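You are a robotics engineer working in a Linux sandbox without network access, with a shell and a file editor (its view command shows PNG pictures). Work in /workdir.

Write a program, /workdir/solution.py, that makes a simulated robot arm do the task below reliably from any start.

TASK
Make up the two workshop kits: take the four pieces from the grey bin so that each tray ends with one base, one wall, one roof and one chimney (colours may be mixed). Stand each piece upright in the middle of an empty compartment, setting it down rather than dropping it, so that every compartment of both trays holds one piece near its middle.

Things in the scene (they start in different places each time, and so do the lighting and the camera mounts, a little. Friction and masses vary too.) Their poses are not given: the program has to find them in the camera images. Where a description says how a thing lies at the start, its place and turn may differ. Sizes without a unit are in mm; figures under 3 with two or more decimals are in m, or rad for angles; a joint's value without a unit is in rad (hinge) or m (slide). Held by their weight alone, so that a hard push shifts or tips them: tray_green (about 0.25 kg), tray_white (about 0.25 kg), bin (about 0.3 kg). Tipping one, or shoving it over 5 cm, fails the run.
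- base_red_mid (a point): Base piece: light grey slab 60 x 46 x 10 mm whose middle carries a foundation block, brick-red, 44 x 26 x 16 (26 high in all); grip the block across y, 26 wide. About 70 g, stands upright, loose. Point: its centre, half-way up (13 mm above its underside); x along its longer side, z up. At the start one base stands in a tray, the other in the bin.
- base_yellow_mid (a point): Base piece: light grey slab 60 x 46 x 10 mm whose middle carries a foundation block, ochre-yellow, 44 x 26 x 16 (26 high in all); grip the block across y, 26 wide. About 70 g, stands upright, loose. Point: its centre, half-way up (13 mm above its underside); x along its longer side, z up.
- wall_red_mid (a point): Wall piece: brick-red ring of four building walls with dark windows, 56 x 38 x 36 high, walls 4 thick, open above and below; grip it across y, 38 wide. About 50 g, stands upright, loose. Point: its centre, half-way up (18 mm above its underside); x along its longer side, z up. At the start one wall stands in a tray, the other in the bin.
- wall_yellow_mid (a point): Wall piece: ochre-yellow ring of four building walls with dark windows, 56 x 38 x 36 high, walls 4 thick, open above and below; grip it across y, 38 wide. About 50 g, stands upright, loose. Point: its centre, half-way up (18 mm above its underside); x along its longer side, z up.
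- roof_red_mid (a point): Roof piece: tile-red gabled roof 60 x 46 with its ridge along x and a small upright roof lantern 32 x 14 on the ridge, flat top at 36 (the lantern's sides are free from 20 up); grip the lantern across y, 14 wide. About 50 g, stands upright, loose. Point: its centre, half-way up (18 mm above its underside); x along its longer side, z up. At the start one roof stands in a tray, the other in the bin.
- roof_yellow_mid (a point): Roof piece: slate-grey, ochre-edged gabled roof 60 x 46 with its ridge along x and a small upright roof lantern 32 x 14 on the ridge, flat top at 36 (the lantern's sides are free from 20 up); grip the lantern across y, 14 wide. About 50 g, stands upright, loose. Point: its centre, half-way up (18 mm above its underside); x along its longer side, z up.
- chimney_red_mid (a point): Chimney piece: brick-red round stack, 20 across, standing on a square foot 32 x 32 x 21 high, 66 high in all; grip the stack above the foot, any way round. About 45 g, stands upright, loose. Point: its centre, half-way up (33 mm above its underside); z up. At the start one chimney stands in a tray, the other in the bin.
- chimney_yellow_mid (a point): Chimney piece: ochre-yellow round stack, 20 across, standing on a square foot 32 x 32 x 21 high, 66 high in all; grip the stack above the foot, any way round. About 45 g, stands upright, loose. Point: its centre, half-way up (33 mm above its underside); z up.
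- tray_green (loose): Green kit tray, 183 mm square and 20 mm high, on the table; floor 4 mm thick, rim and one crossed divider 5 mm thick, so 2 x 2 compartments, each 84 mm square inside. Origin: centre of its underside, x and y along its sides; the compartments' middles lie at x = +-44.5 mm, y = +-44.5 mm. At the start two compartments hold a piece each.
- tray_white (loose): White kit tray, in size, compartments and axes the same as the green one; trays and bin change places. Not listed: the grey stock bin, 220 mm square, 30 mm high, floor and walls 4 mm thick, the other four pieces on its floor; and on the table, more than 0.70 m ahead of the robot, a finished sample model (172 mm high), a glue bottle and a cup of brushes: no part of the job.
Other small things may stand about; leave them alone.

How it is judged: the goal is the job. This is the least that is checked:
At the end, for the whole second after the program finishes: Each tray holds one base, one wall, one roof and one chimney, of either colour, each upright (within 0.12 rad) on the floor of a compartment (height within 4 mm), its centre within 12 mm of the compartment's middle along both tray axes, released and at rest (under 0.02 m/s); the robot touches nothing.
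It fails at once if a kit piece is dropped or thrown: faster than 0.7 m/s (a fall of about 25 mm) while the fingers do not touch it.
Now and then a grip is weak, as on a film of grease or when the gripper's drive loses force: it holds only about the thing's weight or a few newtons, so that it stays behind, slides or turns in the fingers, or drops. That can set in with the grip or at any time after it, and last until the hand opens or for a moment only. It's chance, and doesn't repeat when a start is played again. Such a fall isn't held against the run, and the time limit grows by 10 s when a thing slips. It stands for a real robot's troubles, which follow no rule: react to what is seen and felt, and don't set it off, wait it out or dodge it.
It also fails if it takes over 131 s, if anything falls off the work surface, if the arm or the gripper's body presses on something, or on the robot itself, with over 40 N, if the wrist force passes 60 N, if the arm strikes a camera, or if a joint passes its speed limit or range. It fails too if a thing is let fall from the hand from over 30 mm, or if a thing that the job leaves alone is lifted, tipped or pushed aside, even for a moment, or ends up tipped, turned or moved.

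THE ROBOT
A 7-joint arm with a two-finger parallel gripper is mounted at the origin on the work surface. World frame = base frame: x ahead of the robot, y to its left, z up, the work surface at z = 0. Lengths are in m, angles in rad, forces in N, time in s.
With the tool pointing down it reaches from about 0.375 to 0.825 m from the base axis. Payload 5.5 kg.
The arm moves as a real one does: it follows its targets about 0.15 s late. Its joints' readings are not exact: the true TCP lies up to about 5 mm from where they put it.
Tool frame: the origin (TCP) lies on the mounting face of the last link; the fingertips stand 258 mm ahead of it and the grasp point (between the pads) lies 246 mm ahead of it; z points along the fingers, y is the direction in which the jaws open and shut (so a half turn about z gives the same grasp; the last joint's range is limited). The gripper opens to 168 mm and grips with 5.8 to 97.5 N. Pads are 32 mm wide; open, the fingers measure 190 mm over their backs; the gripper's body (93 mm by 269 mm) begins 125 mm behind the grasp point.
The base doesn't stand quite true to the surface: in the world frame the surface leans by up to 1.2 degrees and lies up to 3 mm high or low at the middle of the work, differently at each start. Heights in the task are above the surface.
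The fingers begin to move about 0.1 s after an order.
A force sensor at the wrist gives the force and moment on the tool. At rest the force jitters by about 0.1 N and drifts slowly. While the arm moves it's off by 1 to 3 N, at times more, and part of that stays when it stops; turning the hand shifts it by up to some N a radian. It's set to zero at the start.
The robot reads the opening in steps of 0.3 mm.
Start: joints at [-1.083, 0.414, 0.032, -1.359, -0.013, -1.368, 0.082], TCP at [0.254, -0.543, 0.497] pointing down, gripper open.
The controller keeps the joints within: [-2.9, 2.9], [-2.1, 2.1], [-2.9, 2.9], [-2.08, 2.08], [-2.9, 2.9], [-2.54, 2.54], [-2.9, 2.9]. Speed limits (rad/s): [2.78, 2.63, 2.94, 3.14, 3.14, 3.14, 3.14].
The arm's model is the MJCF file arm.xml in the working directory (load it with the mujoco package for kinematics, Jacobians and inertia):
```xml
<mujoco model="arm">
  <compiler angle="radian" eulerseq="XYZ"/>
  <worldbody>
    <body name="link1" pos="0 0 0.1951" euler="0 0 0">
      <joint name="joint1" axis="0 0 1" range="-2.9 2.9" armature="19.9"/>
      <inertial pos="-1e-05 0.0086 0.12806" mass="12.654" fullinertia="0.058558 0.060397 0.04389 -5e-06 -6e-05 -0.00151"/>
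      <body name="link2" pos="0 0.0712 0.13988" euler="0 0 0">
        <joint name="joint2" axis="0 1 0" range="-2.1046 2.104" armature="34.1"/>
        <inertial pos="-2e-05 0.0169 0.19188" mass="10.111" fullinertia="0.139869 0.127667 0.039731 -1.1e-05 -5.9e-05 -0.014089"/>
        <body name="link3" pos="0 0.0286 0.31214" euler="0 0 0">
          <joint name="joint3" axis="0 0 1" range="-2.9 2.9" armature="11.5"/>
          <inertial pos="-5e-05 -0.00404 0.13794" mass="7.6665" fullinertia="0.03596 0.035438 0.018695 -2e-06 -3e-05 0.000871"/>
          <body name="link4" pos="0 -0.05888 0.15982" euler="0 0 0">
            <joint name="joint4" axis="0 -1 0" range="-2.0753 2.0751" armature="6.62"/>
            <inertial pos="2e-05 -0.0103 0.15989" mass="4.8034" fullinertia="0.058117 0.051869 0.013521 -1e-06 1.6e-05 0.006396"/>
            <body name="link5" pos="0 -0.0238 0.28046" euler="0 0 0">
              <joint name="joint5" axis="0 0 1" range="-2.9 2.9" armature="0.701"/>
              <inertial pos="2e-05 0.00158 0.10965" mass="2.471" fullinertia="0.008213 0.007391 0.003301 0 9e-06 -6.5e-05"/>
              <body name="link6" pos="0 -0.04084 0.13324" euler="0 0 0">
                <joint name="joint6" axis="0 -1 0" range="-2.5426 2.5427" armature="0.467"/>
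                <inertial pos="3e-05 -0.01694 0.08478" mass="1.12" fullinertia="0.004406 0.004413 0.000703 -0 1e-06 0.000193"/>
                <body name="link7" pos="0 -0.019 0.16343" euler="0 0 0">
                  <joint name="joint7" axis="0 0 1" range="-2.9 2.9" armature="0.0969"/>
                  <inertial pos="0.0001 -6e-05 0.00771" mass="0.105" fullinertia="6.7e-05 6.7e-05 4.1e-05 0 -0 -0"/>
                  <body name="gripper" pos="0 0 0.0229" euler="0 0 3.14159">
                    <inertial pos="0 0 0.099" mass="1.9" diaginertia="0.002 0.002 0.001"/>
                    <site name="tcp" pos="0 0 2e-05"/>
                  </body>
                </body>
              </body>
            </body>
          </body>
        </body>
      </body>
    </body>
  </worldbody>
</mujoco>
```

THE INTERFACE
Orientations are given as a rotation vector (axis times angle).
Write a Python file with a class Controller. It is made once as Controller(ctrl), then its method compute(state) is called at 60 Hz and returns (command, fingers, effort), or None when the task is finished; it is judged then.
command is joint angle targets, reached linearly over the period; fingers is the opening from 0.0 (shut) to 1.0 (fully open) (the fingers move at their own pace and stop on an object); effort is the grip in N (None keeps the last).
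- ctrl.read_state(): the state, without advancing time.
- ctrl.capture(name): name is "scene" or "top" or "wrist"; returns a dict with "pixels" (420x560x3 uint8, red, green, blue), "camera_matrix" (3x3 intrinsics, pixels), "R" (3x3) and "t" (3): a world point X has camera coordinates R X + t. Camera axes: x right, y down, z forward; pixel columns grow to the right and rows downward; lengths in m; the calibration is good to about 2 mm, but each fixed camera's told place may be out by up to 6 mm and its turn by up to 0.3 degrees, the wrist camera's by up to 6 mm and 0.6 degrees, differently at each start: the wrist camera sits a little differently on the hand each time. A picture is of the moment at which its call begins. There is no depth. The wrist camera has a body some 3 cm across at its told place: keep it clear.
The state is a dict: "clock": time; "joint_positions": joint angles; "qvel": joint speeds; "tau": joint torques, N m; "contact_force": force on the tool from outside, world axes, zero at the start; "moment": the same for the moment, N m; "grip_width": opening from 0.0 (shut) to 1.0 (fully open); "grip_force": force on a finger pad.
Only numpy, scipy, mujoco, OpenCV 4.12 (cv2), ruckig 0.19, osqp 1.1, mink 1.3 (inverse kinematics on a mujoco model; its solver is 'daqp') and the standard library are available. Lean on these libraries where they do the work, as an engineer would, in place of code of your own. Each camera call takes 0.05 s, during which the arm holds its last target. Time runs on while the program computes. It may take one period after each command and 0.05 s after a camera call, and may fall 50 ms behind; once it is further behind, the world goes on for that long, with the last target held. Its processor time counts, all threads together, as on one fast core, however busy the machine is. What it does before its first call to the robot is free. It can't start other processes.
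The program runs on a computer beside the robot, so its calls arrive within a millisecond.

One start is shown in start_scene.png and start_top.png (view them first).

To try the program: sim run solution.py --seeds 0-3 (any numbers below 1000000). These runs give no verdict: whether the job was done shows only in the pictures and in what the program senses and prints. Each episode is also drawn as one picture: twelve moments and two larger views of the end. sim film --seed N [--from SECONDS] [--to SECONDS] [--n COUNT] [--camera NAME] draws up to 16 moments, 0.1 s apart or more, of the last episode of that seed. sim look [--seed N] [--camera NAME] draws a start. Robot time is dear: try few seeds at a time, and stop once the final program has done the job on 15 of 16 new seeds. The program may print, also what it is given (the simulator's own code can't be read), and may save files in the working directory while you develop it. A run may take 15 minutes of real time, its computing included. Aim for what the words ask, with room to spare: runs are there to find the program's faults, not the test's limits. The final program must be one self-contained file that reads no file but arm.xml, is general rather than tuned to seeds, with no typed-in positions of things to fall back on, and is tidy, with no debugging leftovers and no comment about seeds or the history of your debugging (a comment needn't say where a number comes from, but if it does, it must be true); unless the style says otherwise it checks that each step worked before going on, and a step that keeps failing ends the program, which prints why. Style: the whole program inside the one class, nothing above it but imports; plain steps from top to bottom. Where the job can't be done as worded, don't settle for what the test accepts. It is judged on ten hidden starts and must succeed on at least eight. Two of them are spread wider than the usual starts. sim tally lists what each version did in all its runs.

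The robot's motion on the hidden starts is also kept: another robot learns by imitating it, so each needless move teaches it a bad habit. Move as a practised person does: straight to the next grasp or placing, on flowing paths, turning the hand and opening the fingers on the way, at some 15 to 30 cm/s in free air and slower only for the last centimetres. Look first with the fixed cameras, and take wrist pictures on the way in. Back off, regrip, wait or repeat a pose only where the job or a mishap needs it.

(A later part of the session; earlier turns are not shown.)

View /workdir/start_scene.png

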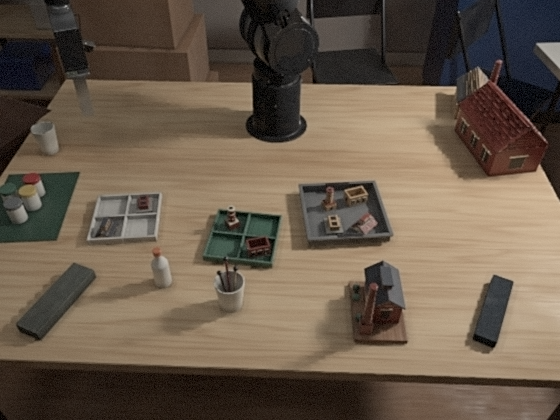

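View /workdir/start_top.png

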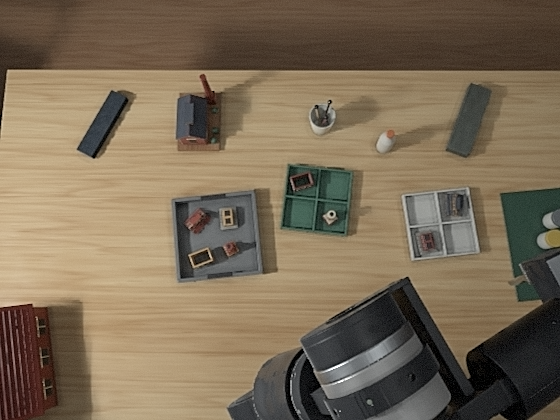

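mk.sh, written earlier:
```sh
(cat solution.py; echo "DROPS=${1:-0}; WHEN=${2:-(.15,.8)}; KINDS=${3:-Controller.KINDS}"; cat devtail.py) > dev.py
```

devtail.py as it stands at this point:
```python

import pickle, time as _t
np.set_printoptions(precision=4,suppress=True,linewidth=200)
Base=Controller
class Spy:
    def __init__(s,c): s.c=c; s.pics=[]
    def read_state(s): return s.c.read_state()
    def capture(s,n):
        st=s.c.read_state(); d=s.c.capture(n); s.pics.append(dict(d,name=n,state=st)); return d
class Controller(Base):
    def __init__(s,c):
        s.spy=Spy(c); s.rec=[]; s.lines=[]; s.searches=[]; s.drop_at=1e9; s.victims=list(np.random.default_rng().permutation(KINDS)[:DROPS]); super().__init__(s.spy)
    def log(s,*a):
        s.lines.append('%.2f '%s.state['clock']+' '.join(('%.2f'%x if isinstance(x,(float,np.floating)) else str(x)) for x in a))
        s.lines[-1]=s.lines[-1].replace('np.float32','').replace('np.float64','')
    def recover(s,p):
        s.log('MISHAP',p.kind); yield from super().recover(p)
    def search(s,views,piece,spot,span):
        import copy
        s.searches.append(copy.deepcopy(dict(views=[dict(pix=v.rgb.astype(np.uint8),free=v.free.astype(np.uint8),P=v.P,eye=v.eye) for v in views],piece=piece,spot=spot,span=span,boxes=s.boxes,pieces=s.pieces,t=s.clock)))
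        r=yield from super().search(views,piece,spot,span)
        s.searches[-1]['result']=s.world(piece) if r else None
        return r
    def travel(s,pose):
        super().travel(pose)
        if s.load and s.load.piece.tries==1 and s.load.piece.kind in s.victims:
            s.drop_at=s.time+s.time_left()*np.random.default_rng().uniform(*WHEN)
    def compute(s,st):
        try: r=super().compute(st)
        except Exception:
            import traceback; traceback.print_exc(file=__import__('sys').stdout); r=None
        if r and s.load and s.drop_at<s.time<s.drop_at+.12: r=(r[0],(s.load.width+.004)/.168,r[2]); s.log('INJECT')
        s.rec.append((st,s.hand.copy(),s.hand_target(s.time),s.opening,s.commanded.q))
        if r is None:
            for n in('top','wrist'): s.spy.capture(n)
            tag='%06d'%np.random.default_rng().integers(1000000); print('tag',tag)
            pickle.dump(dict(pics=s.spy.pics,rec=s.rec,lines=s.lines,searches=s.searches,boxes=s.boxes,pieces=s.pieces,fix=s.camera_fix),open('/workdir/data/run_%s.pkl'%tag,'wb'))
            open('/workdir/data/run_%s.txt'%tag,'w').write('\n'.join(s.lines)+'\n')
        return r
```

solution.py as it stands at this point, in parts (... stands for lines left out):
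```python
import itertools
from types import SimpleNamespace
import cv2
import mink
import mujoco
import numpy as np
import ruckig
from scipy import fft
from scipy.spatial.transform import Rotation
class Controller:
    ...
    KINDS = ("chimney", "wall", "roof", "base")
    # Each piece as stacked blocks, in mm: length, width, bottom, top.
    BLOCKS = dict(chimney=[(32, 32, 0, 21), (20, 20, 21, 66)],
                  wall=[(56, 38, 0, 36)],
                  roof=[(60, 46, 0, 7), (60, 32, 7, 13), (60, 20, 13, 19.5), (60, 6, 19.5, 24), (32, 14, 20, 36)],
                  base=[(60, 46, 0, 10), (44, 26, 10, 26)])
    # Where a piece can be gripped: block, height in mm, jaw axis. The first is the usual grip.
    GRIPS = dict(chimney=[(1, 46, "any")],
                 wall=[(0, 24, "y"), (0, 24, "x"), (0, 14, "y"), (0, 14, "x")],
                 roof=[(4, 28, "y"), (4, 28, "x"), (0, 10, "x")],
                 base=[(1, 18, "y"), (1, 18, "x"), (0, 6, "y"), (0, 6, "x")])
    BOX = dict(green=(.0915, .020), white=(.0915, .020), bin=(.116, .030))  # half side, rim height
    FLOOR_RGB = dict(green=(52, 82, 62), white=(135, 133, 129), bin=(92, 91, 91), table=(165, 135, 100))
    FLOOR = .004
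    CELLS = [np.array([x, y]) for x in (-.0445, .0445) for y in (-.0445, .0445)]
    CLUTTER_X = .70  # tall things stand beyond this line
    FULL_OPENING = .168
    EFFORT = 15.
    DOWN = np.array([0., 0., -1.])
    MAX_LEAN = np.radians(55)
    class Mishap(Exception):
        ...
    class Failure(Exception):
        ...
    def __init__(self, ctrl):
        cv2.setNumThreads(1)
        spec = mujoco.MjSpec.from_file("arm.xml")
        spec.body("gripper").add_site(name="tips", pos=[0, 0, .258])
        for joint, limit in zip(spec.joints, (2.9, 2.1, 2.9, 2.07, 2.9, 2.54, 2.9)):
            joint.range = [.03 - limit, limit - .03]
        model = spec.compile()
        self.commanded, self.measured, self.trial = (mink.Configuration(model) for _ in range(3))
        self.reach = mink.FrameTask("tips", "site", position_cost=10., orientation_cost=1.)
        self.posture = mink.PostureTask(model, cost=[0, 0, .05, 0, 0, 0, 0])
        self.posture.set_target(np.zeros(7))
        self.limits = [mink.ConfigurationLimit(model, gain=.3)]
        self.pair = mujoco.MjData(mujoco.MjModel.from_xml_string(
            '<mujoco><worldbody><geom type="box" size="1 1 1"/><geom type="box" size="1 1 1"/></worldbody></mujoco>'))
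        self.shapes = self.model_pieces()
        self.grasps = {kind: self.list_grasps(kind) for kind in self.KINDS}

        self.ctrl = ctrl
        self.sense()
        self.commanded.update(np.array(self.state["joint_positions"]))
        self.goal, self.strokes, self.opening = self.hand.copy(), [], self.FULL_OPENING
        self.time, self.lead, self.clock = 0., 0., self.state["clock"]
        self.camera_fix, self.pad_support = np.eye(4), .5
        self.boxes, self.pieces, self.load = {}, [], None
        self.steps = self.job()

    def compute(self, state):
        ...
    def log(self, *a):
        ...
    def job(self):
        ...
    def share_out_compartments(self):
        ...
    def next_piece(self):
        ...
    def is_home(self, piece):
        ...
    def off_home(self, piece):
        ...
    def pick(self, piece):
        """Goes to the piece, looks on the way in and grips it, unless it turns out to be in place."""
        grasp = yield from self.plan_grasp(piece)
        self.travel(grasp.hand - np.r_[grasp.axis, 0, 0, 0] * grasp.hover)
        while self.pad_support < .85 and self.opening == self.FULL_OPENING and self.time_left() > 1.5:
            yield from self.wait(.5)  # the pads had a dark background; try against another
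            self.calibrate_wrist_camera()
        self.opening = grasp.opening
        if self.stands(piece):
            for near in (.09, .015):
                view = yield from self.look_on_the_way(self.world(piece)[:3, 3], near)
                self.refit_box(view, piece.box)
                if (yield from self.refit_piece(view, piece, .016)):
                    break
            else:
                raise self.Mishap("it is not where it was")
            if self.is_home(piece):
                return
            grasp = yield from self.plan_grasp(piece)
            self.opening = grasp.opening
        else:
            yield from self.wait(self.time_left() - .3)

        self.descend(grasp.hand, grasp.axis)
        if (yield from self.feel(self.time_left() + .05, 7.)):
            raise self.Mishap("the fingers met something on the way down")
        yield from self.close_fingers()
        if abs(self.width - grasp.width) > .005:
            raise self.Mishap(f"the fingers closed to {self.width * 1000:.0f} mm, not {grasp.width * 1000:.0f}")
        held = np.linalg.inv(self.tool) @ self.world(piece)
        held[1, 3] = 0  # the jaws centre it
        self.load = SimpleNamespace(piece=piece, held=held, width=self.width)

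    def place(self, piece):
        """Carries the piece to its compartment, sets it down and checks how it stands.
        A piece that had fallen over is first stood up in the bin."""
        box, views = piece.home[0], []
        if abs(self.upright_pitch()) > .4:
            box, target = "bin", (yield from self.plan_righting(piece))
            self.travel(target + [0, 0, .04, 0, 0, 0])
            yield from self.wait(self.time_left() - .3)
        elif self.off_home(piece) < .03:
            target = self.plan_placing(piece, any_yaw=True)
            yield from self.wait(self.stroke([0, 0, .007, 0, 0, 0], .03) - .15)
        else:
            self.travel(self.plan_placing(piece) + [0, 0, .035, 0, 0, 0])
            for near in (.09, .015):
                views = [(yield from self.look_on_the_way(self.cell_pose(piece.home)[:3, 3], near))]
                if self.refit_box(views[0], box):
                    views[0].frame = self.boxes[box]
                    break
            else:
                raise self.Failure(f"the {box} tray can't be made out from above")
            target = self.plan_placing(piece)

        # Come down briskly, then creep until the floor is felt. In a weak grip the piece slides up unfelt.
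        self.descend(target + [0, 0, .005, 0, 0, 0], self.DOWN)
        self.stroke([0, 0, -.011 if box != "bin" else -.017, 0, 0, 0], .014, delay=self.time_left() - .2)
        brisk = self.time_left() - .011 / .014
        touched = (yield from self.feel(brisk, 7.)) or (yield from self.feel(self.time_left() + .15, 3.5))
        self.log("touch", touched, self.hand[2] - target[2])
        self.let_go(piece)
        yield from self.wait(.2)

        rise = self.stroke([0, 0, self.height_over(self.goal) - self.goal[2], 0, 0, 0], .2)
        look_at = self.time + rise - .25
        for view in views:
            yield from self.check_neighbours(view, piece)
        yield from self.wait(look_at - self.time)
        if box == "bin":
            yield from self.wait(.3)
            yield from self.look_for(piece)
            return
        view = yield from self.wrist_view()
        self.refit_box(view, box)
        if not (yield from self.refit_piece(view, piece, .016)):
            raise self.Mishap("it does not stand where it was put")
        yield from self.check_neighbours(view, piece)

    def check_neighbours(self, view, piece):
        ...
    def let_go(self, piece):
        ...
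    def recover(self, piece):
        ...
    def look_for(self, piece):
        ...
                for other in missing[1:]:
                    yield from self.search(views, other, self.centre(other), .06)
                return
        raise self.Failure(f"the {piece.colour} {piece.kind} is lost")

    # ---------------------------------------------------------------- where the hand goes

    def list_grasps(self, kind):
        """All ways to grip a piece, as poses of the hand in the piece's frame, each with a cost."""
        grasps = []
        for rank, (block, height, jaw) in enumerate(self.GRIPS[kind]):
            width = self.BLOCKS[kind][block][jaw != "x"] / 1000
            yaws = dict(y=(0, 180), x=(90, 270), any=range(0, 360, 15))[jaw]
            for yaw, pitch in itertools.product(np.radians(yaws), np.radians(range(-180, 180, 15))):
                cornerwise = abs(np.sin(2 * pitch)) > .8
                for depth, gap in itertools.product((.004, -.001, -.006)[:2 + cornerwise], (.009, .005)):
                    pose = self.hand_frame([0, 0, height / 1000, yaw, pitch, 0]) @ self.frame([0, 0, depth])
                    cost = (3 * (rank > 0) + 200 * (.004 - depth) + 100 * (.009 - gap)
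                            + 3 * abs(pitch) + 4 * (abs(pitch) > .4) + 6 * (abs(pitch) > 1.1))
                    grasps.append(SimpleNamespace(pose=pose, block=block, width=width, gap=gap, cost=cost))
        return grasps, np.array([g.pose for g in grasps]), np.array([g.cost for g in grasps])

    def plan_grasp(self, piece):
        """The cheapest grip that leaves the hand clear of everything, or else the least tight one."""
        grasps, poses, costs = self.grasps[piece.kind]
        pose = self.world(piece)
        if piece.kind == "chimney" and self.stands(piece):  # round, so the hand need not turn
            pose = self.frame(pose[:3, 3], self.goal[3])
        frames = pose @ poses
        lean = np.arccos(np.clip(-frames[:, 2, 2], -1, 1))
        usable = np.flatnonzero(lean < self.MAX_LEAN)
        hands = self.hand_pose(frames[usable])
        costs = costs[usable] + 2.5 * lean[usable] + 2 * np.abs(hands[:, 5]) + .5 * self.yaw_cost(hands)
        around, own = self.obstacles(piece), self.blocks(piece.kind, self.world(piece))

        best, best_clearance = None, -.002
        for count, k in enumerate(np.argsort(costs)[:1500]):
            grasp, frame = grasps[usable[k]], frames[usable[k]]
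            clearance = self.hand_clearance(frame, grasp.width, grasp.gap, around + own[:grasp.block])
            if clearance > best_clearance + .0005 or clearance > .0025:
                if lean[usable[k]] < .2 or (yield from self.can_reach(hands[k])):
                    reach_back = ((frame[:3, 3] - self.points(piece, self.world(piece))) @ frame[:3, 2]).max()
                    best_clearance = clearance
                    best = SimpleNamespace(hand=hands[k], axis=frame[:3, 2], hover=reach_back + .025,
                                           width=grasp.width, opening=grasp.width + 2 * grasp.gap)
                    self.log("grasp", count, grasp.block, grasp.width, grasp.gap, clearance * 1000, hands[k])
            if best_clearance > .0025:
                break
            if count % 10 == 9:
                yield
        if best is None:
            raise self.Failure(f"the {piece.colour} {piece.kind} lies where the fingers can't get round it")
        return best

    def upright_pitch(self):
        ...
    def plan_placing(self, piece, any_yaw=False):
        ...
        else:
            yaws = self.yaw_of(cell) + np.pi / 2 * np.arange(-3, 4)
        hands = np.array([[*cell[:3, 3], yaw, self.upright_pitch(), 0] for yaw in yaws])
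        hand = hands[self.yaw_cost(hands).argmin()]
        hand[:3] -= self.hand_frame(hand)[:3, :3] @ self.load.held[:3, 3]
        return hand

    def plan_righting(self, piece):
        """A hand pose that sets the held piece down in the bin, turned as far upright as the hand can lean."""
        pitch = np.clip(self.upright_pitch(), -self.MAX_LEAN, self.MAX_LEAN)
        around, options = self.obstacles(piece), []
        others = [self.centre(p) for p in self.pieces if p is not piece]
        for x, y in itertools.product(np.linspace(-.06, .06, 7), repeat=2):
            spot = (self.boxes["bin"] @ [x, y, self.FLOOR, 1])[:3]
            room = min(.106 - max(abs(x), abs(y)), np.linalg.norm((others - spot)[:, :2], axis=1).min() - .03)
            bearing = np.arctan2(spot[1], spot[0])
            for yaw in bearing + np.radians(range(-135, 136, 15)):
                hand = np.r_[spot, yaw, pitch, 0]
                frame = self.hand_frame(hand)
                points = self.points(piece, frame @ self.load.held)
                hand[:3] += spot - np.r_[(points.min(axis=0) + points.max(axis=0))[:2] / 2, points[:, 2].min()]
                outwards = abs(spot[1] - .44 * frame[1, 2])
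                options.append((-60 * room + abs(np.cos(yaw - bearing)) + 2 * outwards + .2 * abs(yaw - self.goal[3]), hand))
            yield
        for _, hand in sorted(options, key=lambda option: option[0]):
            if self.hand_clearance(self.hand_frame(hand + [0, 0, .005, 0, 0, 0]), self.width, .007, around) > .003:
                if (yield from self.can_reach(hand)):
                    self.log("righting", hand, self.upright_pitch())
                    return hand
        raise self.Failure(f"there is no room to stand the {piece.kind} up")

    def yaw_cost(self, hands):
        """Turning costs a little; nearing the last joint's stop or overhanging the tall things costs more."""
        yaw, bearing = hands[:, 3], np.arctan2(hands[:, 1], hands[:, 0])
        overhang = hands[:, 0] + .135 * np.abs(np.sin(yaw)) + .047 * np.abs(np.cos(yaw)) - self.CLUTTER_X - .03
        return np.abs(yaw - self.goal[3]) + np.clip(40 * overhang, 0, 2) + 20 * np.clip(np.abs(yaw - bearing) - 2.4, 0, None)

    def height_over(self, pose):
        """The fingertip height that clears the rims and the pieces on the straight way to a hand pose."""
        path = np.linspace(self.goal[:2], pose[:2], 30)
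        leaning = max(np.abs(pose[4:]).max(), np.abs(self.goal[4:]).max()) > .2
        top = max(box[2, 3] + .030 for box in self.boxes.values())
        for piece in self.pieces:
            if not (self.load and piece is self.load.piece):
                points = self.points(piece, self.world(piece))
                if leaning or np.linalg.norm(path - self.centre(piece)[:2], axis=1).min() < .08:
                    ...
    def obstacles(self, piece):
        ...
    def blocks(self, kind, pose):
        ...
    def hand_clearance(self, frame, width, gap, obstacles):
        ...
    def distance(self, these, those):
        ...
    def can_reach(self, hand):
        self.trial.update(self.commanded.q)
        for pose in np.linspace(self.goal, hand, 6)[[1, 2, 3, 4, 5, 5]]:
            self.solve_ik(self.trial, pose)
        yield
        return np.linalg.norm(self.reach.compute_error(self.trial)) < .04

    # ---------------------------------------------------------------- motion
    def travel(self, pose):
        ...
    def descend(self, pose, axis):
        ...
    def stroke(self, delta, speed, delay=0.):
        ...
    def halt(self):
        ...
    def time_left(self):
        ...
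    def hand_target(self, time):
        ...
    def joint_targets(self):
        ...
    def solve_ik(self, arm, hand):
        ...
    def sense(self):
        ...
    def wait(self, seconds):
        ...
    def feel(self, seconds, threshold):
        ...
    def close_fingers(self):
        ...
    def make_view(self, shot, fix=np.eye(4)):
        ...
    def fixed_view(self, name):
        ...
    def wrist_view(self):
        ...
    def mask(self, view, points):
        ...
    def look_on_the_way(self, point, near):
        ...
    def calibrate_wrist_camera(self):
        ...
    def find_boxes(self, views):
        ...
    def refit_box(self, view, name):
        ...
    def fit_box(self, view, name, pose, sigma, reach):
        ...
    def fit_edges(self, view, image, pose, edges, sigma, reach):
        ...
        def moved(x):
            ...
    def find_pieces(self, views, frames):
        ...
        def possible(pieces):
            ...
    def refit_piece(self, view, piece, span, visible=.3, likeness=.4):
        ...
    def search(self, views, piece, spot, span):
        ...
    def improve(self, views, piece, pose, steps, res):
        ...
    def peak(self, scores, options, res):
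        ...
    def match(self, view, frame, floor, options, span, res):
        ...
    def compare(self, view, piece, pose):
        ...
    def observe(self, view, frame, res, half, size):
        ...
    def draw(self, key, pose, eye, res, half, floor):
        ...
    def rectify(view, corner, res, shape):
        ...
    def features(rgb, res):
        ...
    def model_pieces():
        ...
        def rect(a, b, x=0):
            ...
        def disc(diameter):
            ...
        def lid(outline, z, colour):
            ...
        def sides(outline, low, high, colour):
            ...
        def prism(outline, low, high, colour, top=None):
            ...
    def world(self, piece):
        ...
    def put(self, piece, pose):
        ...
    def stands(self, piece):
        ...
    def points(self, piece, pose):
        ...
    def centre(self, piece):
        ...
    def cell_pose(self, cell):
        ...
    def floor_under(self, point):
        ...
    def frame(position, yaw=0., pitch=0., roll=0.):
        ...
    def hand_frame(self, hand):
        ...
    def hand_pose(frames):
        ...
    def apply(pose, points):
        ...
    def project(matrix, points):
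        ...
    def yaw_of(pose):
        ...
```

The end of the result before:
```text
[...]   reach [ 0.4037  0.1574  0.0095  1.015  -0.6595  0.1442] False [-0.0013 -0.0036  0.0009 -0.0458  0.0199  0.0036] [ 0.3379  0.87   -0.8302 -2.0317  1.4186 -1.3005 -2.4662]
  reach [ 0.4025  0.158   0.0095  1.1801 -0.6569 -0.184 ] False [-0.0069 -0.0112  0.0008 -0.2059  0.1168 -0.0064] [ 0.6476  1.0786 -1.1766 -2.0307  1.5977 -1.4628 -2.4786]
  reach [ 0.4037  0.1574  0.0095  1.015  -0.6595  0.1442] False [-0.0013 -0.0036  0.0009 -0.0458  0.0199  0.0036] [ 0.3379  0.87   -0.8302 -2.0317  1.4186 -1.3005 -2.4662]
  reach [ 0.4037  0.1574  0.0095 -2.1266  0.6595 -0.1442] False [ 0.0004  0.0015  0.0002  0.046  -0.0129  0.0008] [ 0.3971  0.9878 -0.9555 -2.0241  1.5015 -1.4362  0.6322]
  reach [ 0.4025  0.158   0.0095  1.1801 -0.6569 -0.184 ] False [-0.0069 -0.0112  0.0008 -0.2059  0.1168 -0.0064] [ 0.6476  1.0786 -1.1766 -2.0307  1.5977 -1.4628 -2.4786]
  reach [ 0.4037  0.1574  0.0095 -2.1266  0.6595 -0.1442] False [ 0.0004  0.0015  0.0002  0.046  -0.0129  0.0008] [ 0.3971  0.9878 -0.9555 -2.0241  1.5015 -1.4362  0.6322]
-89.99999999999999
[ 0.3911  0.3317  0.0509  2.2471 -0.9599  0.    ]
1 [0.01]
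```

```bash
cd /workdir; cat > ed.py <<'E'
def edit(*pairs):
    s=open('/workdir/solution.py').read()
    for a,b in zip(pairs[::2],pairs[1::2]):
        assert s.count(a)==1,(s.count(a),a)
        s=s.replace(a,b)
    open('/workdir/solution.py','w').write(s)
def block(a,b,new):
    s=open('/workdir/solution.py').read();i=s.index(a);j=s.index(b,i)
    open('/workdir/solution.py','w').write(s[:i]+new+s[j:])
E
python - <<'E'
from ed import *
edit('''        yield
        return np.linalg.norm(self.reach.compute_error(self.trial)) < .04
''','''        error = np.linalg.norm(self.reach.compute_error(self.trial))
        yield
        return error < .06
''','cost=[0, 0, .05,','cost=[0, 0, .3,',
'chimney=[(1, 46, "any")],','chimney=[(1, 46, "any"), (0, 10, "y"), (0, 10, "x"), (0, 33, "z")],',
'(0, 14, "x")],','(0, 14, "x"), (0, 18, "z")],','(0, 10, "x")],\n','(0, 10, "x"), (0, 18, "z")],\n','(0, 6, "x")])','(0, 6, "x"), (0, 13, "z")])',
'''        held[1, 3] = 0  # the jaws centre it''','''        held[1, 3] = np.linalg.inv(grasp.pose)[1, 3]  # the jaws centre it''',
'''                                           width=grasp.width, opening''','''                                           pose=grasp.pose, width=grasp.width, opening''',
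'''        box, views = piece.home[0], []
        if abs(self.upright_pitch()) > .4:
            box, target = "bin", (yield from self.plan_righting(piece))
''','''        box, views, creep = piece.home[0], [], .011
        if -self.load.held[2, 2] < np.cos(.4):
            box, creep = "bin", .018
            target = yield from self.plan_righting(piece)
''','''        self.stroke([0, 0, -.011 if box != "bin" else -.017, 0, 0, 0], .014, delay=self.time_left() - .2)
        brisk = self.time_left() - .011 / .014
''','''        brisk = self.time_left()
        self.stroke([0, 0, -creep, 0, 0, 0], .014, delay=brisk - .2)
''','''                    views[0].frame = self.boxes[box]
''','')
block('    def list_grasps','    def plan_grasp','''    def list_grasps(self, kind):
        """All ways to grip a piece, as poses of the hand in the piece's frame, each with a cost."""
        grasps = []
        for rank, (block, height, jaw) in enumerate(self.GRIPS[kind]):
            length, breadth = self.BLOCKS[kind][block][:2]
            width = dict(x=length, z=2 * height).get(jaw, breadth) / 1000
            centre = self.frame([0, 0, height / 1000], roll=np.pi / 2 * (jaw == "z"))
            yaws = dict(x=(90, 270), any=range(0, 360, 15)).get(jaw, (0, 180))
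            for yaw, pitch in itertools.product(np.radians(yaws), np.radians(range(-180, 180, 15))):
                detour = 16 if jaw == "z" else 3 * abs(pitch) + 4 * (abs(pitch) > .4) + 5 * (abs(pitch) > 1.35)
                depths = (.004, -.001, -.006) if abs(np.sin(2 * pitch)) > .8 else (.004, -.001)
                for depth, gap in itertools.product(depths, (.009, .005)):
                    grasps.append(SimpleNamespace(
                        pose=centre @ self.hand_frame([0, 0, 0, yaw, pitch, 0]) @ self.frame([0, 0, depth]),
                        block=block, width=width, gap=gap,
                        cost=detour + 3 * (rank > 0) + 200 * (.004 - depth) + 100 * (.009 - gap)))
        return grasps, np.array([g.pose for g in grasps]), np.array([g.cost for g in grasps])

''')
block('    def plan_righting','    def yaw_cost','''    def plan_righting(self, piece):
        """A hand pose that sets the held piece down in the bin: upright if the hand can lean far
        enough, or else on its side, pointing so that the next grip can stand it up."""
        pitch = self.upright_pitch()
        if abs(self.load.held[1, 2]) > .7:  # held end to end
            pitch = self.goal[4]
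        elif abs(pitch) > self.MAX_LEAN + (.4 if piece.kind == "chimney" else .65):
            pitch -= np.copysign(np.pi / 2, pitch)
        pitch = np.clip(pitch, -self.MAX_LEAN, self.MAX_LEAN)
        around, options = self.obstacles(piece), []
        others = [self.centre(p) for p in self.pieces if p is not piece]
        for x, y in itertools.product(np.linspace(-.06, .06, 7), repeat=2):
            spot = (self.boxes["bin"] @ [x, y, self.FLOOR, 1])[:3]
            room = min(.106 - max(abs(x), abs(y)), np.linalg.norm((others - spot)[:, :2], axis=1).min() - .03)
            bearing = np.arctan2(spot[1], spot[0])
            for yaw in bearing + np.radians(range(-135, 136, 15)):
                hand = np.r_[spot, yaw, pitch, 0]
                frame = self.hand_frame(hand)
                pose = frame @ self.load.held
                points = self.points(piece, pose)
                hand[:3] += spot - np.r_[(points.min(axis=0) + points.max(axis=0))[:2] / 2, points[:, 2].min()]
                lean = pose[:3, 2] if pose[2, 2] < .5 else -frame[:3, 2]  # best sideways, towards the table's middle
                cost = 2 * abs(lean[:2] @ spot[:2]) + 2 * abs(spot[1] + .35 * lean[1]) + .2 * abs(yaw - self.goal[3])
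                options.append((cost - 60 * room, hand))
            yield
        for _, hand in sorted(options, key=lambda option: option[0]):
            frame = self.hand_frame(hand + [0, 0, .006, 0, 0, 0])
            if (self.distance(self.blocks(piece.kind, frame @ self.load.held), around[1:]) > 0
                    and self.hand_clearance(frame, self.width, .007, around) > .003 and (yield from self.can_reach(hand))):
                self.log("righting", hand, self.upright_pitch())
                return hand
        raise self.Failure(f"there is no room to stand the {piece.kind} up")

''')
edit('''self.distance(self.blocks(piece.kind, frame @ self.load.held), around[1:]) > 0''','''self.distance(self.blocks(piece.kind, frame @ self.load.held), around) > 0''')
E
python - <<'E'
import re
s=open('/workdir/devtail.py').read()
s=s.replace("print('tag',tag)","print('tag',tag,[(p.kind,round(s.off_home(p)*1000,1)) for p in s.pieces])")
open('/workdir/devtail.py','w').write(s)
E
mkdir -p s1; mv data/run_* s1/; sh mk.sh 2; sim run dev.py --seeds 6-9; for f in data/run_*.txt; do echo $f; grep -v "INJECT\|box\|refit\|calib" $f | grep -A100 MISHAP|cut -c1-150; done; python ss.py
```

View /workdir/m0.png

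```text
seed 6: ran (87.45 s, 0.07 s of it while the program computed)
  peaks (forces smoothed over 0.04 s; joint_speed as a share of its limit): {'wrist_N': 22.3, 'joint_speed': 0.53}
  printed:
    6.1 s, yellow chimney: it slipped out of the fingers
    64.5 s, yellow wall: it slipped out of the fingers
    Both kits are made up.
    tag 959181 [('chimney', np.float64(2.0)), ('wall', np.float64(1.5)), ('roof', np.float64(1.6)), ('base', np.float64(2.7)), ('chimney', np.float64(4.5)), ('wall', np.float64(7.7)), ('roof', np.float64(3.0)), ('base', np.float64(3.9))]
seed 7: ran (75.66 s, 0.06 s of it while the program computed)
  peaks (forces smoothed over 0.04 s; joint_speed as a share of its limit): {'wrist_N': 24.89, 'joint_speed': 0.85}
  printed:
    7.7 s, red chimney: it slipped out of the fingers
    16.8 s, red chimney: the fingers closed to 20 mm, not 32
    42.1 s, red chimney: it slipped out of the fingers
    68.5 s, red base: it slipped out of the fingers
    Both kits are made up.
    tag 153288 [('chimney', np.float64(0.6)), ('wall', np.float64(1.2)), ('roof', np.float64(1.1)), ('base', np.float64(1.3)), ('chimney', np.float64(0.6)), ('wall', np.float64(1.5)), ('roof', np.float64(5.5)), ('base', np.float64(3.5))]
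seed 8: ran (65.39 s, 0.06 s of it while the program computed)
  peaks (forces smoothed over 0.04 s; joint_speed as a share of its limit): {'wrist_N': 22.91, 'joint_speed': 0.56}
  printed:
    15.6 s, yellow wall: it slipped out of the fingers
    60.1 s, yellow base: it slipped out of the fingers
    Giving up: the white tray can't be made out from above
    tag 722336 [('chimney', np.float64(1.1)), ('wall', np.float64(0.6)), ('roof', np.float64(2.4)), ('base', np.float64(78.6)), ('chimney', np.float64(2.5)), ('wall', np.float64(4.3)), ('roof', np.float64(3.3)), ('base', np.float64(1.4))]
seed 9: ran (48.75 s, 0.05 s of it while the program computed)
  peaks (forces smoothed over 0.04 s; joint_speed as a share of its limit): {'wrist_N': 21.6, 'joint_speed': 0.75}
  printed:
    8.3 s, yellow chimney: it slipped out of the fingers
    Giving up: the white tray can't be made out from above
    tag 527461 [('chimney', np.float64(1.6)), ('wall', inf), ('roof', inf), ('base', inf), ('chimney', np.float64(5.5)), ('wall', np.float64(2.0)), ('roof', np.float64(8.9)), ('base', np.float64(5.0))]
seed 6 drawn, picture: /workdir/pics/film_46_6.png
seed 7 drawn, picture: /workdir/pics/film_46_7.png
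seed 8 drawn, picture: /workdir/pics/film_46_8.png
seed 9 drawn, picture: /workdir/pics/film_46_9.png
4 run
data/run_153288.txt
7.67 MISHAP chimney
8.42 piece chimney red white [  7.0999 -11.6014] [ -3.7697 151.3046] fit 0.42 seen 0.46
13.32 search chimney red [((0.38), 70), ((0.39), 57), ((0.4), 135), ((0.39), 160)] [ 0.4919 -0.2352  0.0354] [ 0.0906 -0.7044 -0.704 ]
13.58 grasp 152 0 0.03 0.01 10.00 [ 0.4927 -0.2395  0.0256 -1.4428  0.7811  0.0733]
16.77 MISHAP chimney
21.35 piece roof yellow white [ 0. -6.] [-50.  49.] fit 0.44 seen 1.00
24.23 search chimney red [((0.46), 79), ((0.39), 131), ((0.41), 89), ((0.39), 81)] [ 0.51   -0.2103  0.0024] [-0.3876 -0.902   0.1903]
24.25 grasp 0 1 0.02 0.01 -0.89 [ 0.4935 -0.249   0.0086 -1.8695  0.8514  0.1215]
24.27 grasp 1 1 0.02 0.01 0.00 [ 0.4932 -0.2498  0.0079 -1.9073  0.5911  0.0963]
24.28 grasp 2 1 0.02 0.01 5.14 [ 0.4929 -0.2507  0.0074 -1.9336  0.3304  0.0845]
27.58 righting [ 0.4868  0.2115  0.0546  1.9682 -0.9599  0.    ] -1.05
32.33 touch True 0.00
36.72 piece wall red bin [0.2212 1.3968] [-54.7788  53.8968] fit 0.75 seen 1.00
36.73 piece roof red bin [0.9511 0.309 ] [50.9511 50.309 ] fit 0.80 seen 1.00
36.75 piece base red bin [0. 1.] [ 42.5 -44. ] fit 0.79 seen 1.00
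39.63 search chimney red [((0.77), 0), ((0.78), 0), ((0.43), 17), ((0.31), 124)] [0.4957 0.1859 0.005 ] [-0.0034 -0.0065  1.    ]
39.63 grasp 0 1 0.02 0.01 10.00 [0.4957 0.1859 0.047  1.9682 0.     0.    ]
39.65 piece chimney red bin [-0.9272 -0.3746] [-34.0676 -58.2398] fit 0.78 seen 1.00
39.65 grasp 0 1 0.02 0.01 10.00 [0.4946 0.1856 0.0509 1.9682 0.     0.    ]
42.12 MISHAP chimney
42.75 piece chimney red bin [-1.8544 -0.7491] [-36.5278 -59.2602] fit 0.79 seen 0.98
42.75 grasp 0 1 0.02 0.01 10.00 [0.4918 0.185  0.0509 1.9653 0.     0.    ]
42.82 piece chimney red bin [0. 0.] [-36.5278 -59.2602] fit 0.79 seen 0.99
42.82 grasp 0 1 0.02 0.01 10.00 [0.4919 0.185  0.0509 1.9653 0.     0.    ]
48.13 touch True -0.00
48.37 piece base yellow white [1. 0.] [ 41.  -42.5] fit 0.75 seen 1.00
48.82 piece chimney red white [-0.5907  1.2849] [-45.0416 -43.906 ] fit 0.75 seen 0.94
48.82 grasp 0 0 0.04 0.01 10.00 [ 0.4837  0.2991  0.0298  2.1794 -0.0031 -0.0095]
51.57 piece wall red bin [-0.1233 -1.4088] [-54.902  52.488] fit 0.73 seen 1.00
51.57 grasp 0 0 0.04 0.01 10.00 [ 0.4832  0.2978  0.03    2.1794 -0.0028 -0.0112]
56.77 touch True 0.00
57.47 piece wall red white [-0.0013  1.    ] [45.2298 45.7022] fit 0.70 seen 1.00
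57.47 grasp 0 4 0.01 0.01 4.50 [ 0.5884  0.2861  0.0347  1.8652 -0.0061 -0.0098]
59.90 piece roof red bin [0. 0.] [50.9511 50.309 ] fit 0.81 seen 1.00
59.90 grasp 0 4 0.01 0.01 0.00 [ 0.5883  0.287   0.0342  1.8651 -0.0061 -0.0099]
59.90 grasp 1 4 0.01 0.01 4.50 [ 0.5883  0.287   0.0342  1.8651 -0.0061 -0.0099]
64.22 touch True -0.00
64.42 piece chimney yellow green [ 1.366 -0.366] [43.866 44.634] fit 0.81 seen 1.00
64.43 piece wall yellow green [ 0. -1.] [ 45. -46.] fit 0.75 seen 1.00
64.90 piece roof red green [-1.001  0.999] [-45.0286 -43.3692] fit 0.72 seen 0.70
64.90 grasp 0 1 0.03 0.01 4.00 [ 0.5715  0.1939  0.0233  1.4114 -0.0098 -0.0063]
66.20 piece base red bin [-0.0698 -0.9976] [ 42.4302 -44.9976] fit 0.79 seen 1.00
66.20 grasp 0 1 0.03 0.01 4.00 [ 0.5716  0.1933  0.0227  1.4113 -0.0096 -0.0062]
68.53 MISHAP base
69.27 piece base red bin [-12.9864   0.5934] [  57.3547 -156.2727] fit 0.71 seen 1.00
69.27 grasp 0 1 0.03 0.01 4.00 [ 0.5769  0.0812  0.0176  1.5055 -0.0089 -0.0071]
69.35 piece base red bin [0. 0.] [  57.3547 -156.2727] fit 0.71 seen 1.00
69.35 grasp 0 1 0.03 0.01 0.00 [ 0.577   0.0811  0.0177  1.5048 -0.009  -0.0071]
69.35 grasp 2 1 0.03 0.01 9.00 [ 0.5769  0.0811  0.0227  1.5048 -0.009  -0.0071]
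73.22 touch True 0.00
73.88 piece base red green [-0.0015  1.    ] [-43.9152  45.7938] fit 0.78 seen 0.87
data/run_527461.txt
8.30 MISHAP chimney
9.05 piece chimney yellow white [ 17.6799 -22.9874] [-15.8741  22.3025] fit 0.29 seen 0.67
11.08 piece roof yellow white [  2. -10.] [-40.5  35. ] fit 0.35 seen 1.00
13.97 search chimney yellow [((0.63), 52), ((0.62), 60), ((0.63), 54), ((0.61), 53)] [ 0.495  -0.1952  0.0171] [ 0.1656 -0.7746  0.6104]
18.98 search roof yellow [((0.59), 2), ((0.42), 170), ((0.42), 168), ((0.41), 156)] [ 0.4803 -0.2426  0.0047] [0.001  0.0356 0.9994]
19.05 grasp 34 1 0.02 0.01 -1.30 [ 0.5028 -0.2314  0.046  -1.7215  0.6088 -0.2941]
19.12 grasp 66 1 0.02 0.01 2.16 [ 0.5029 -0.2314  0.046  -1.9962  0.5092 -0.5088]
19.33 grasp 192 1 0.02 0.01 3.63 [ 0.5027 -0.231   0.0462 -1.3909  0.1283 -0.0345]
22.22 righting [ 0.4658  0.2677  0.0481  2.0937 -0.7854  0.    ] -0.79
26.67 touch True 0.00
30.80 piece wall red bin [-2.2058  0.3666] [-39.7058  47.8666] fit 0.72 seen 1.00
30.82 piece base red bin [-2.  0.] [ 33. -50.] fit 0.75 seen 1.00
33.70 search chimney yellow [((0.81), 0), ((0.8), 1), ((0.8), 2), ((0.56), 180)] [0.4661 0.268  0.0002] [0.0062 0.0053 1.    ]
33.70 grasp 0 1 0.02 0.01 10.00 [0.4661 0.268  0.0422 2.0937 0.     0.    ]
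34.12 piece chimney yellow bin [-0.7314 -0.682 ] [-58.477  -62.2935] fit 0.81 seen 1.00
34.12 grasp 0 1 0.02 0.01 10.00 [0.4654 0.2682 0.0437 2.0937 0.     0.    ]
39.62 touch True 0.00
39.85 piece base yellow white [-1.0302 -1.9846] [ 48.9698 -39.4846] fit 0.71 seen 1.00
40.30 piece chimney yellow white [-1.1062 -0.881 ] [-45.5798 -46.1178] fit 0.81 seen 0.93
40.30 grasp 0 0 0.04 0.01 10.00 [0.5036 0.3734 0.0208 0.6247 0.0104 0.001 ]
42.93 piece wall red bin [-0.6947 -0.7193] [-40.4005  47.1472] fit 0.78 seen 1.00
42.93 grasp 0 0 0.04 0.01 10.00 [0.5038 0.3732 0.0216 0.6232 0.011  0.0008]
data/run_722336.txt
15.62 MISHAP wall
16.39 piece wall yellow green [25.9999  2.0014] [  50.1751 -146.2743] fit 0.15 seen 1.00
23.26 search wall yellow [((0.71), 90), ((0.7), 77), ((0.58), 93), ((0.67), 95)] [0.4767 0.1662 0.0144] [ 0.994   0.1095 -0.0061]
23.27 grasp 2 0 0.06 0.01 1.04 [ 0.4886  0.1674  0.0108  0.0902  0.5294 -0.039 ]
23.29 grasp 4 0 0.06 0.01 4.42 [ 0.4995  0.1685  0.0104  0.1007  0.2677 -0.0349]
27.14 righting [ 0.388  -0.3191  0.0324 -2.2481 -0.9599  0.    ] -1.31
31.39 touch True -0.00
35.89 piece roof red bin [0.2588 1.0341] [47.7588 51.0341] fit 0.81 seen 1.00
35.91 piece base yellow bin [-0.4454 -1.9755] [ 52.0546 -44.4755] fit 0.78 seen 1.00
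40.92 search wall yellow [((0.78), 0), ((0.78), 180), ((0.54), 77), ((0.5), 96)] [ 0.3967 -0.3082  0.006 ] [ 0.0071 -0.0004  1.    ]
40.92 grasp 0 0 0.04 0.01 10.00 [ 0.3969 -0.3082  0.026  -0.6951  0.0057 -0.0042]
42.16 piece wall yellow bin [0. 0.] [-35.5181   5.2045] fit 0.79 seen 0.93
42.16 grasp 0 0 0.04 0.01 10.00 [ 0.3968 -0.3089  0.0257 -0.6902  0.0065 -0.0057]
47.77 touch True 0.00
48.48 piece wall yellow green [0. 0.] [ 45.1213 -44.4964] fit 0.78 seen 1.00
48.48 grasp 0 4 0.01 0.01 4.50 [ 0.4842 -0.2714  0.0289 -1.4756  0.0005 -0.0086]
50.89 piece roof red bin [1.9633 0.3816] [49.7221 51.4157] fit 0.78 seen 1.00
50.89 grasp 0 4 0.01 0.01 4.50 [ 0.4855 -0.2726  0.0295 -1.4804  0.0009 -0.0088]
54.89 touch True 0.00
55.09 piece chimney yellow white [0.5   0.866] [-47.     43.366] fit 0.69 seen 1.00
55.11 piece wall red white [-2.2588  5.0341] [ 40.2412 -44.9659] fit 0.74 seen 1.00
55.58 piece roof red white [3.0024 1.9964] [46.8545 46.0417] fit 0.69 seen 0.66
55.58 grasp 0 1 0.03 0.01 4.00 [ 0.478  -0.3682  0.0196 -1.2361  0.003  -0.0083]
57.19 piece base yellow bin [1.8126 0.8452] [ 53.8672 -43.6303] fit 0.83 seen 1.00
57.19 grasp 0 1 0.03 0.01 4.00 [ 0.4811 -0.3672  0.0196 -1.165   0.0043 -0.0096]
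60.14 MISHAP base
60.88 piece base yellow white [  4.9153 -25.7068] [ -27.4435 -123.0667] fit 0.63 seen 1.00
60.88 grasp 0 1 0.03 0.01 4.00 [ 0.4325 -0.1259  0.016  -1.6915 -0.0015 -0.0016]
60.96 piece base yellow white [0. 0.] [ -27.4435 -123.0667] fit 0.63 seen 1.00
60.96 grasp 0 1 0.03 0.01 4.00 [ 0.4325 -0.1259  0.016  -1.6915 -0.0015 -0.0016]
data/run_959181.txt
6.12 MISHAP chimney
6.87 piece chimney yellow green [ -4.6554 -30.6293] [-66.3713  78.7685] fit -0.09 seen 1.00
11.82 search chimney yellow [((0.71), 95), ((0.61), 96), ((0.62), 103), ((0.57), 70)] [0.5584 0.0353 0.0233] [-0.0625 -0.994  -0.0899]
12.25 grasp 267 0 0.03 0.01 1.65 [ 0.5578  0.0253  0.0234 -1.6336  0.09   -0.0016]
15.70 righting [ 0.5764 -0.2994  0.0229  1.1244  0.0001  0.    ] -1.57
19.85 touch True -0.00
23.18 piece wall yellow bin [1.5931 1.5691] [-35.9069 -38.4309] fit 0.79 seen 1.00
23.20 piece roof red bin [1.2601 0.642 ] [ 58.7601 -36.858 ] fit 0.79 seen 1.00
23.22 piece base red bin [1. 2.] [-54.   59.5] fit 0.74 seen 1.00
26.10 search chimney yellow [((0.76), 98), ((0.75), 97), ((0.63), 122), ((0.67), 81)] [ 0.5738 -0.3056  0.0233] [ 0.4194  0.8977 -0.135 ]
26.17 grasp 32 1 0.02 0.01 -0.56 [ 0.5931 -0.2639  0.018   1.0638  0.3884 -0.2707]
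26.20 grasp 48 1 0.02 0.01 0.47 [ 0.5931 -0.2639  0.018   1.0638  0.3884 -0.2707]
26.43 grasp 185 1 0.02 0.01 9.00 [ 0.5932 -0.2642  0.0181  1.1337  0.1354  0.0093]
29.33 righting [ 0.5714 -0.2701  0.022   1.1055  0.0001  0.    ] -1.57
31.18 touch True -0.00
34.62 piece wall yellow bin [0. 0.] [-35.9069 -38.4309] fit 0.79 seen 1.00
34.63 piece roof red bin [-1.2122 -0.7284] [ 57.5479 -37.5863] fit 0.78 seen 1.00
34.65 piece base red bin [0. 0.] [-54.   59.5] fit 0.74 seen 1.00
37.53 search chimney yellow [((0.76), 86), ((0.74), 101), ((0.66), 113), ((0.67), 83)] [ 0.5533 -0.3104  0.0147] [0.4105 0.9089 0.074 ]
37.53 grasp 2 1 0.02 0.01 0.00 [ 0.572  -0.2694  0.0141  1.1382  0.1876 -0.0324]
37.55 grasp 16 1 0.02 0.01 9.80 [ 0.5722 -0.2684  0.019   1.1382  0.1876 -0.0324]
40.45 righting [ 0.5883 -0.2717  0.0539  1.123  -0.9599  0.    ] -1.31
44.35 touch True 0.00
48.75 piece wall yellow bin [0. 0.] [-35.9069 -38.4309] fit 0.79 seen 1.00
48.77 piece roof red bin [1.1585 0.8112] [ 58.7063 -36.7752] fit 0.79 seen 1.00
48.78 piece base red bin [0. 0.] [-54.   59.5] fit 0.74 seen 1.00
51.67 search chimney yellow [((0.81), 1), ((0.81), 1), ((0.79), 2), ((0.57), 15)] [ 0.5777 -0.2881  0.0044] [ 0.0125 -0.0051  0.9999]
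51.67 grasp 0 1 0.02 0.01 10.00 [ 0.5777 -0.2881  0.0464  1.123   0.      0.    ]
51.68 piece chimney yellow bin [-0.5299 -0.848 ] [32.9885 32.0569] fit 0.82 seen 1.00
51.68 grasp 0 1 0.02 0.01 10.00 [ 0.5774 -0.2889  0.0467  1.123   0.      0.    ]
58.13 touch True -0.00
58.37 piece wall red white [-0.9511 -0.309 ] [-38.4511  52.191 ] fit 0.58 seen 1.00
58.82 piece chimney yellow white [0.6833 1.8797] [45.4243 46.5499] fit 0.74 seen 0.93
58.82 grasp 0 0 0.04 0.01 10.00 [ 0.5189 -0.3681  0.0251  0.5889  0.0084  0.0113]
61.73 piece wall yellow bin [-0.8988 -0.4384] [-36.8057 -38.8693] fit 0.81 seen 1.00
61.73 grasp 0 0 0.04 0.01 10.00 [ 0.5188 -0.3682  0.0256  0.5888  0.01    0.0135]
64.50 MISHAP wall
65.27 piece wall yellow bin [-21.9813  22.4244] [ -2.8274 173.4793] fit 0.60 seen 1.00
65.27 grasp 0 0 0.04 0.01 1.61 [ 0.5217 -0.154   0.022   0.1268  0.0151  0.0077]
65.27 grasp 2 0 0.04 0.01 6.61 [ 0.5218 -0.1541  0.027   0.1268  0.0151  0.0077]
65.85 piece wall yellow bin [0.0084 1.    ] [ -2.819  174.4793] fit 0.63 seen 1.00
65.85 grasp 0 0 0.04 0.01 -0.35 [ 0.5212 -0.1541  0.0201  0.1316  0.0154  0.0069]
65.85 grasp 2 0 0.04 0.01 4.65 [ 0.5212 -0.1541  0.0251  0.1316  0.0154  0.0069]
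70.22 touch True -0.00
70.42 piece chimney red green [0. 0.] [-40. -45.] fit 0.75 seen 0.88
70.43 piece roof yellow green [0. 0.] [47.5 47.5] fit 0.57 seen 1.00
70.88 piece wall yellow green [0.9998 1.0002] [-42.9992  45.4941] fit 0.76 seen 1.00
70.88 grasp 0 4 0.01 0.01 4.50 [ 0.6116 -0.3547  0.0256  1.4663 -0.0031  0.0166]
72.90 piece roof red bin [-0.2419 -0.9703] [ 58.4644 -37.7455] fit 0.76 seen 0.87
72.90 grasp 0 4 0.01 0.01 4.50 [ 0.6131 -0.354   0.0288  1.5311 -0.0039  0.0173]
78.03 touch True 0.00
78.25 piece base yellow white [-1.9021  0.618 ] [ 40.5979 -44.382 ] fit 0.68 seen 1.00
78.72 piece roof red white [-1. -1.] [-45.7472 -46.0633] fit 0.64 seen 0.70
78.72 grasp 0 1 0.03 0.01 4.00 [ 0.4884 -0.2727  0.0213  0.0651  0.0168  0.0057]
80.82 piece base red bin [-0.0698 -0.9976] [-54.0698  58.5024] fit 0.72 seen 0.53
80.82 grasp 0 1 0.03 0.01 4.00 [ 0.4874 -0.2745  0.0203  0.0662  0.0173  0.0067]
84.98 touch True -0.00
85.67 piece base red green [ 2. -1.] [ 47.1511 -45.242 ] fit 0.74 seen 0.86
12
```

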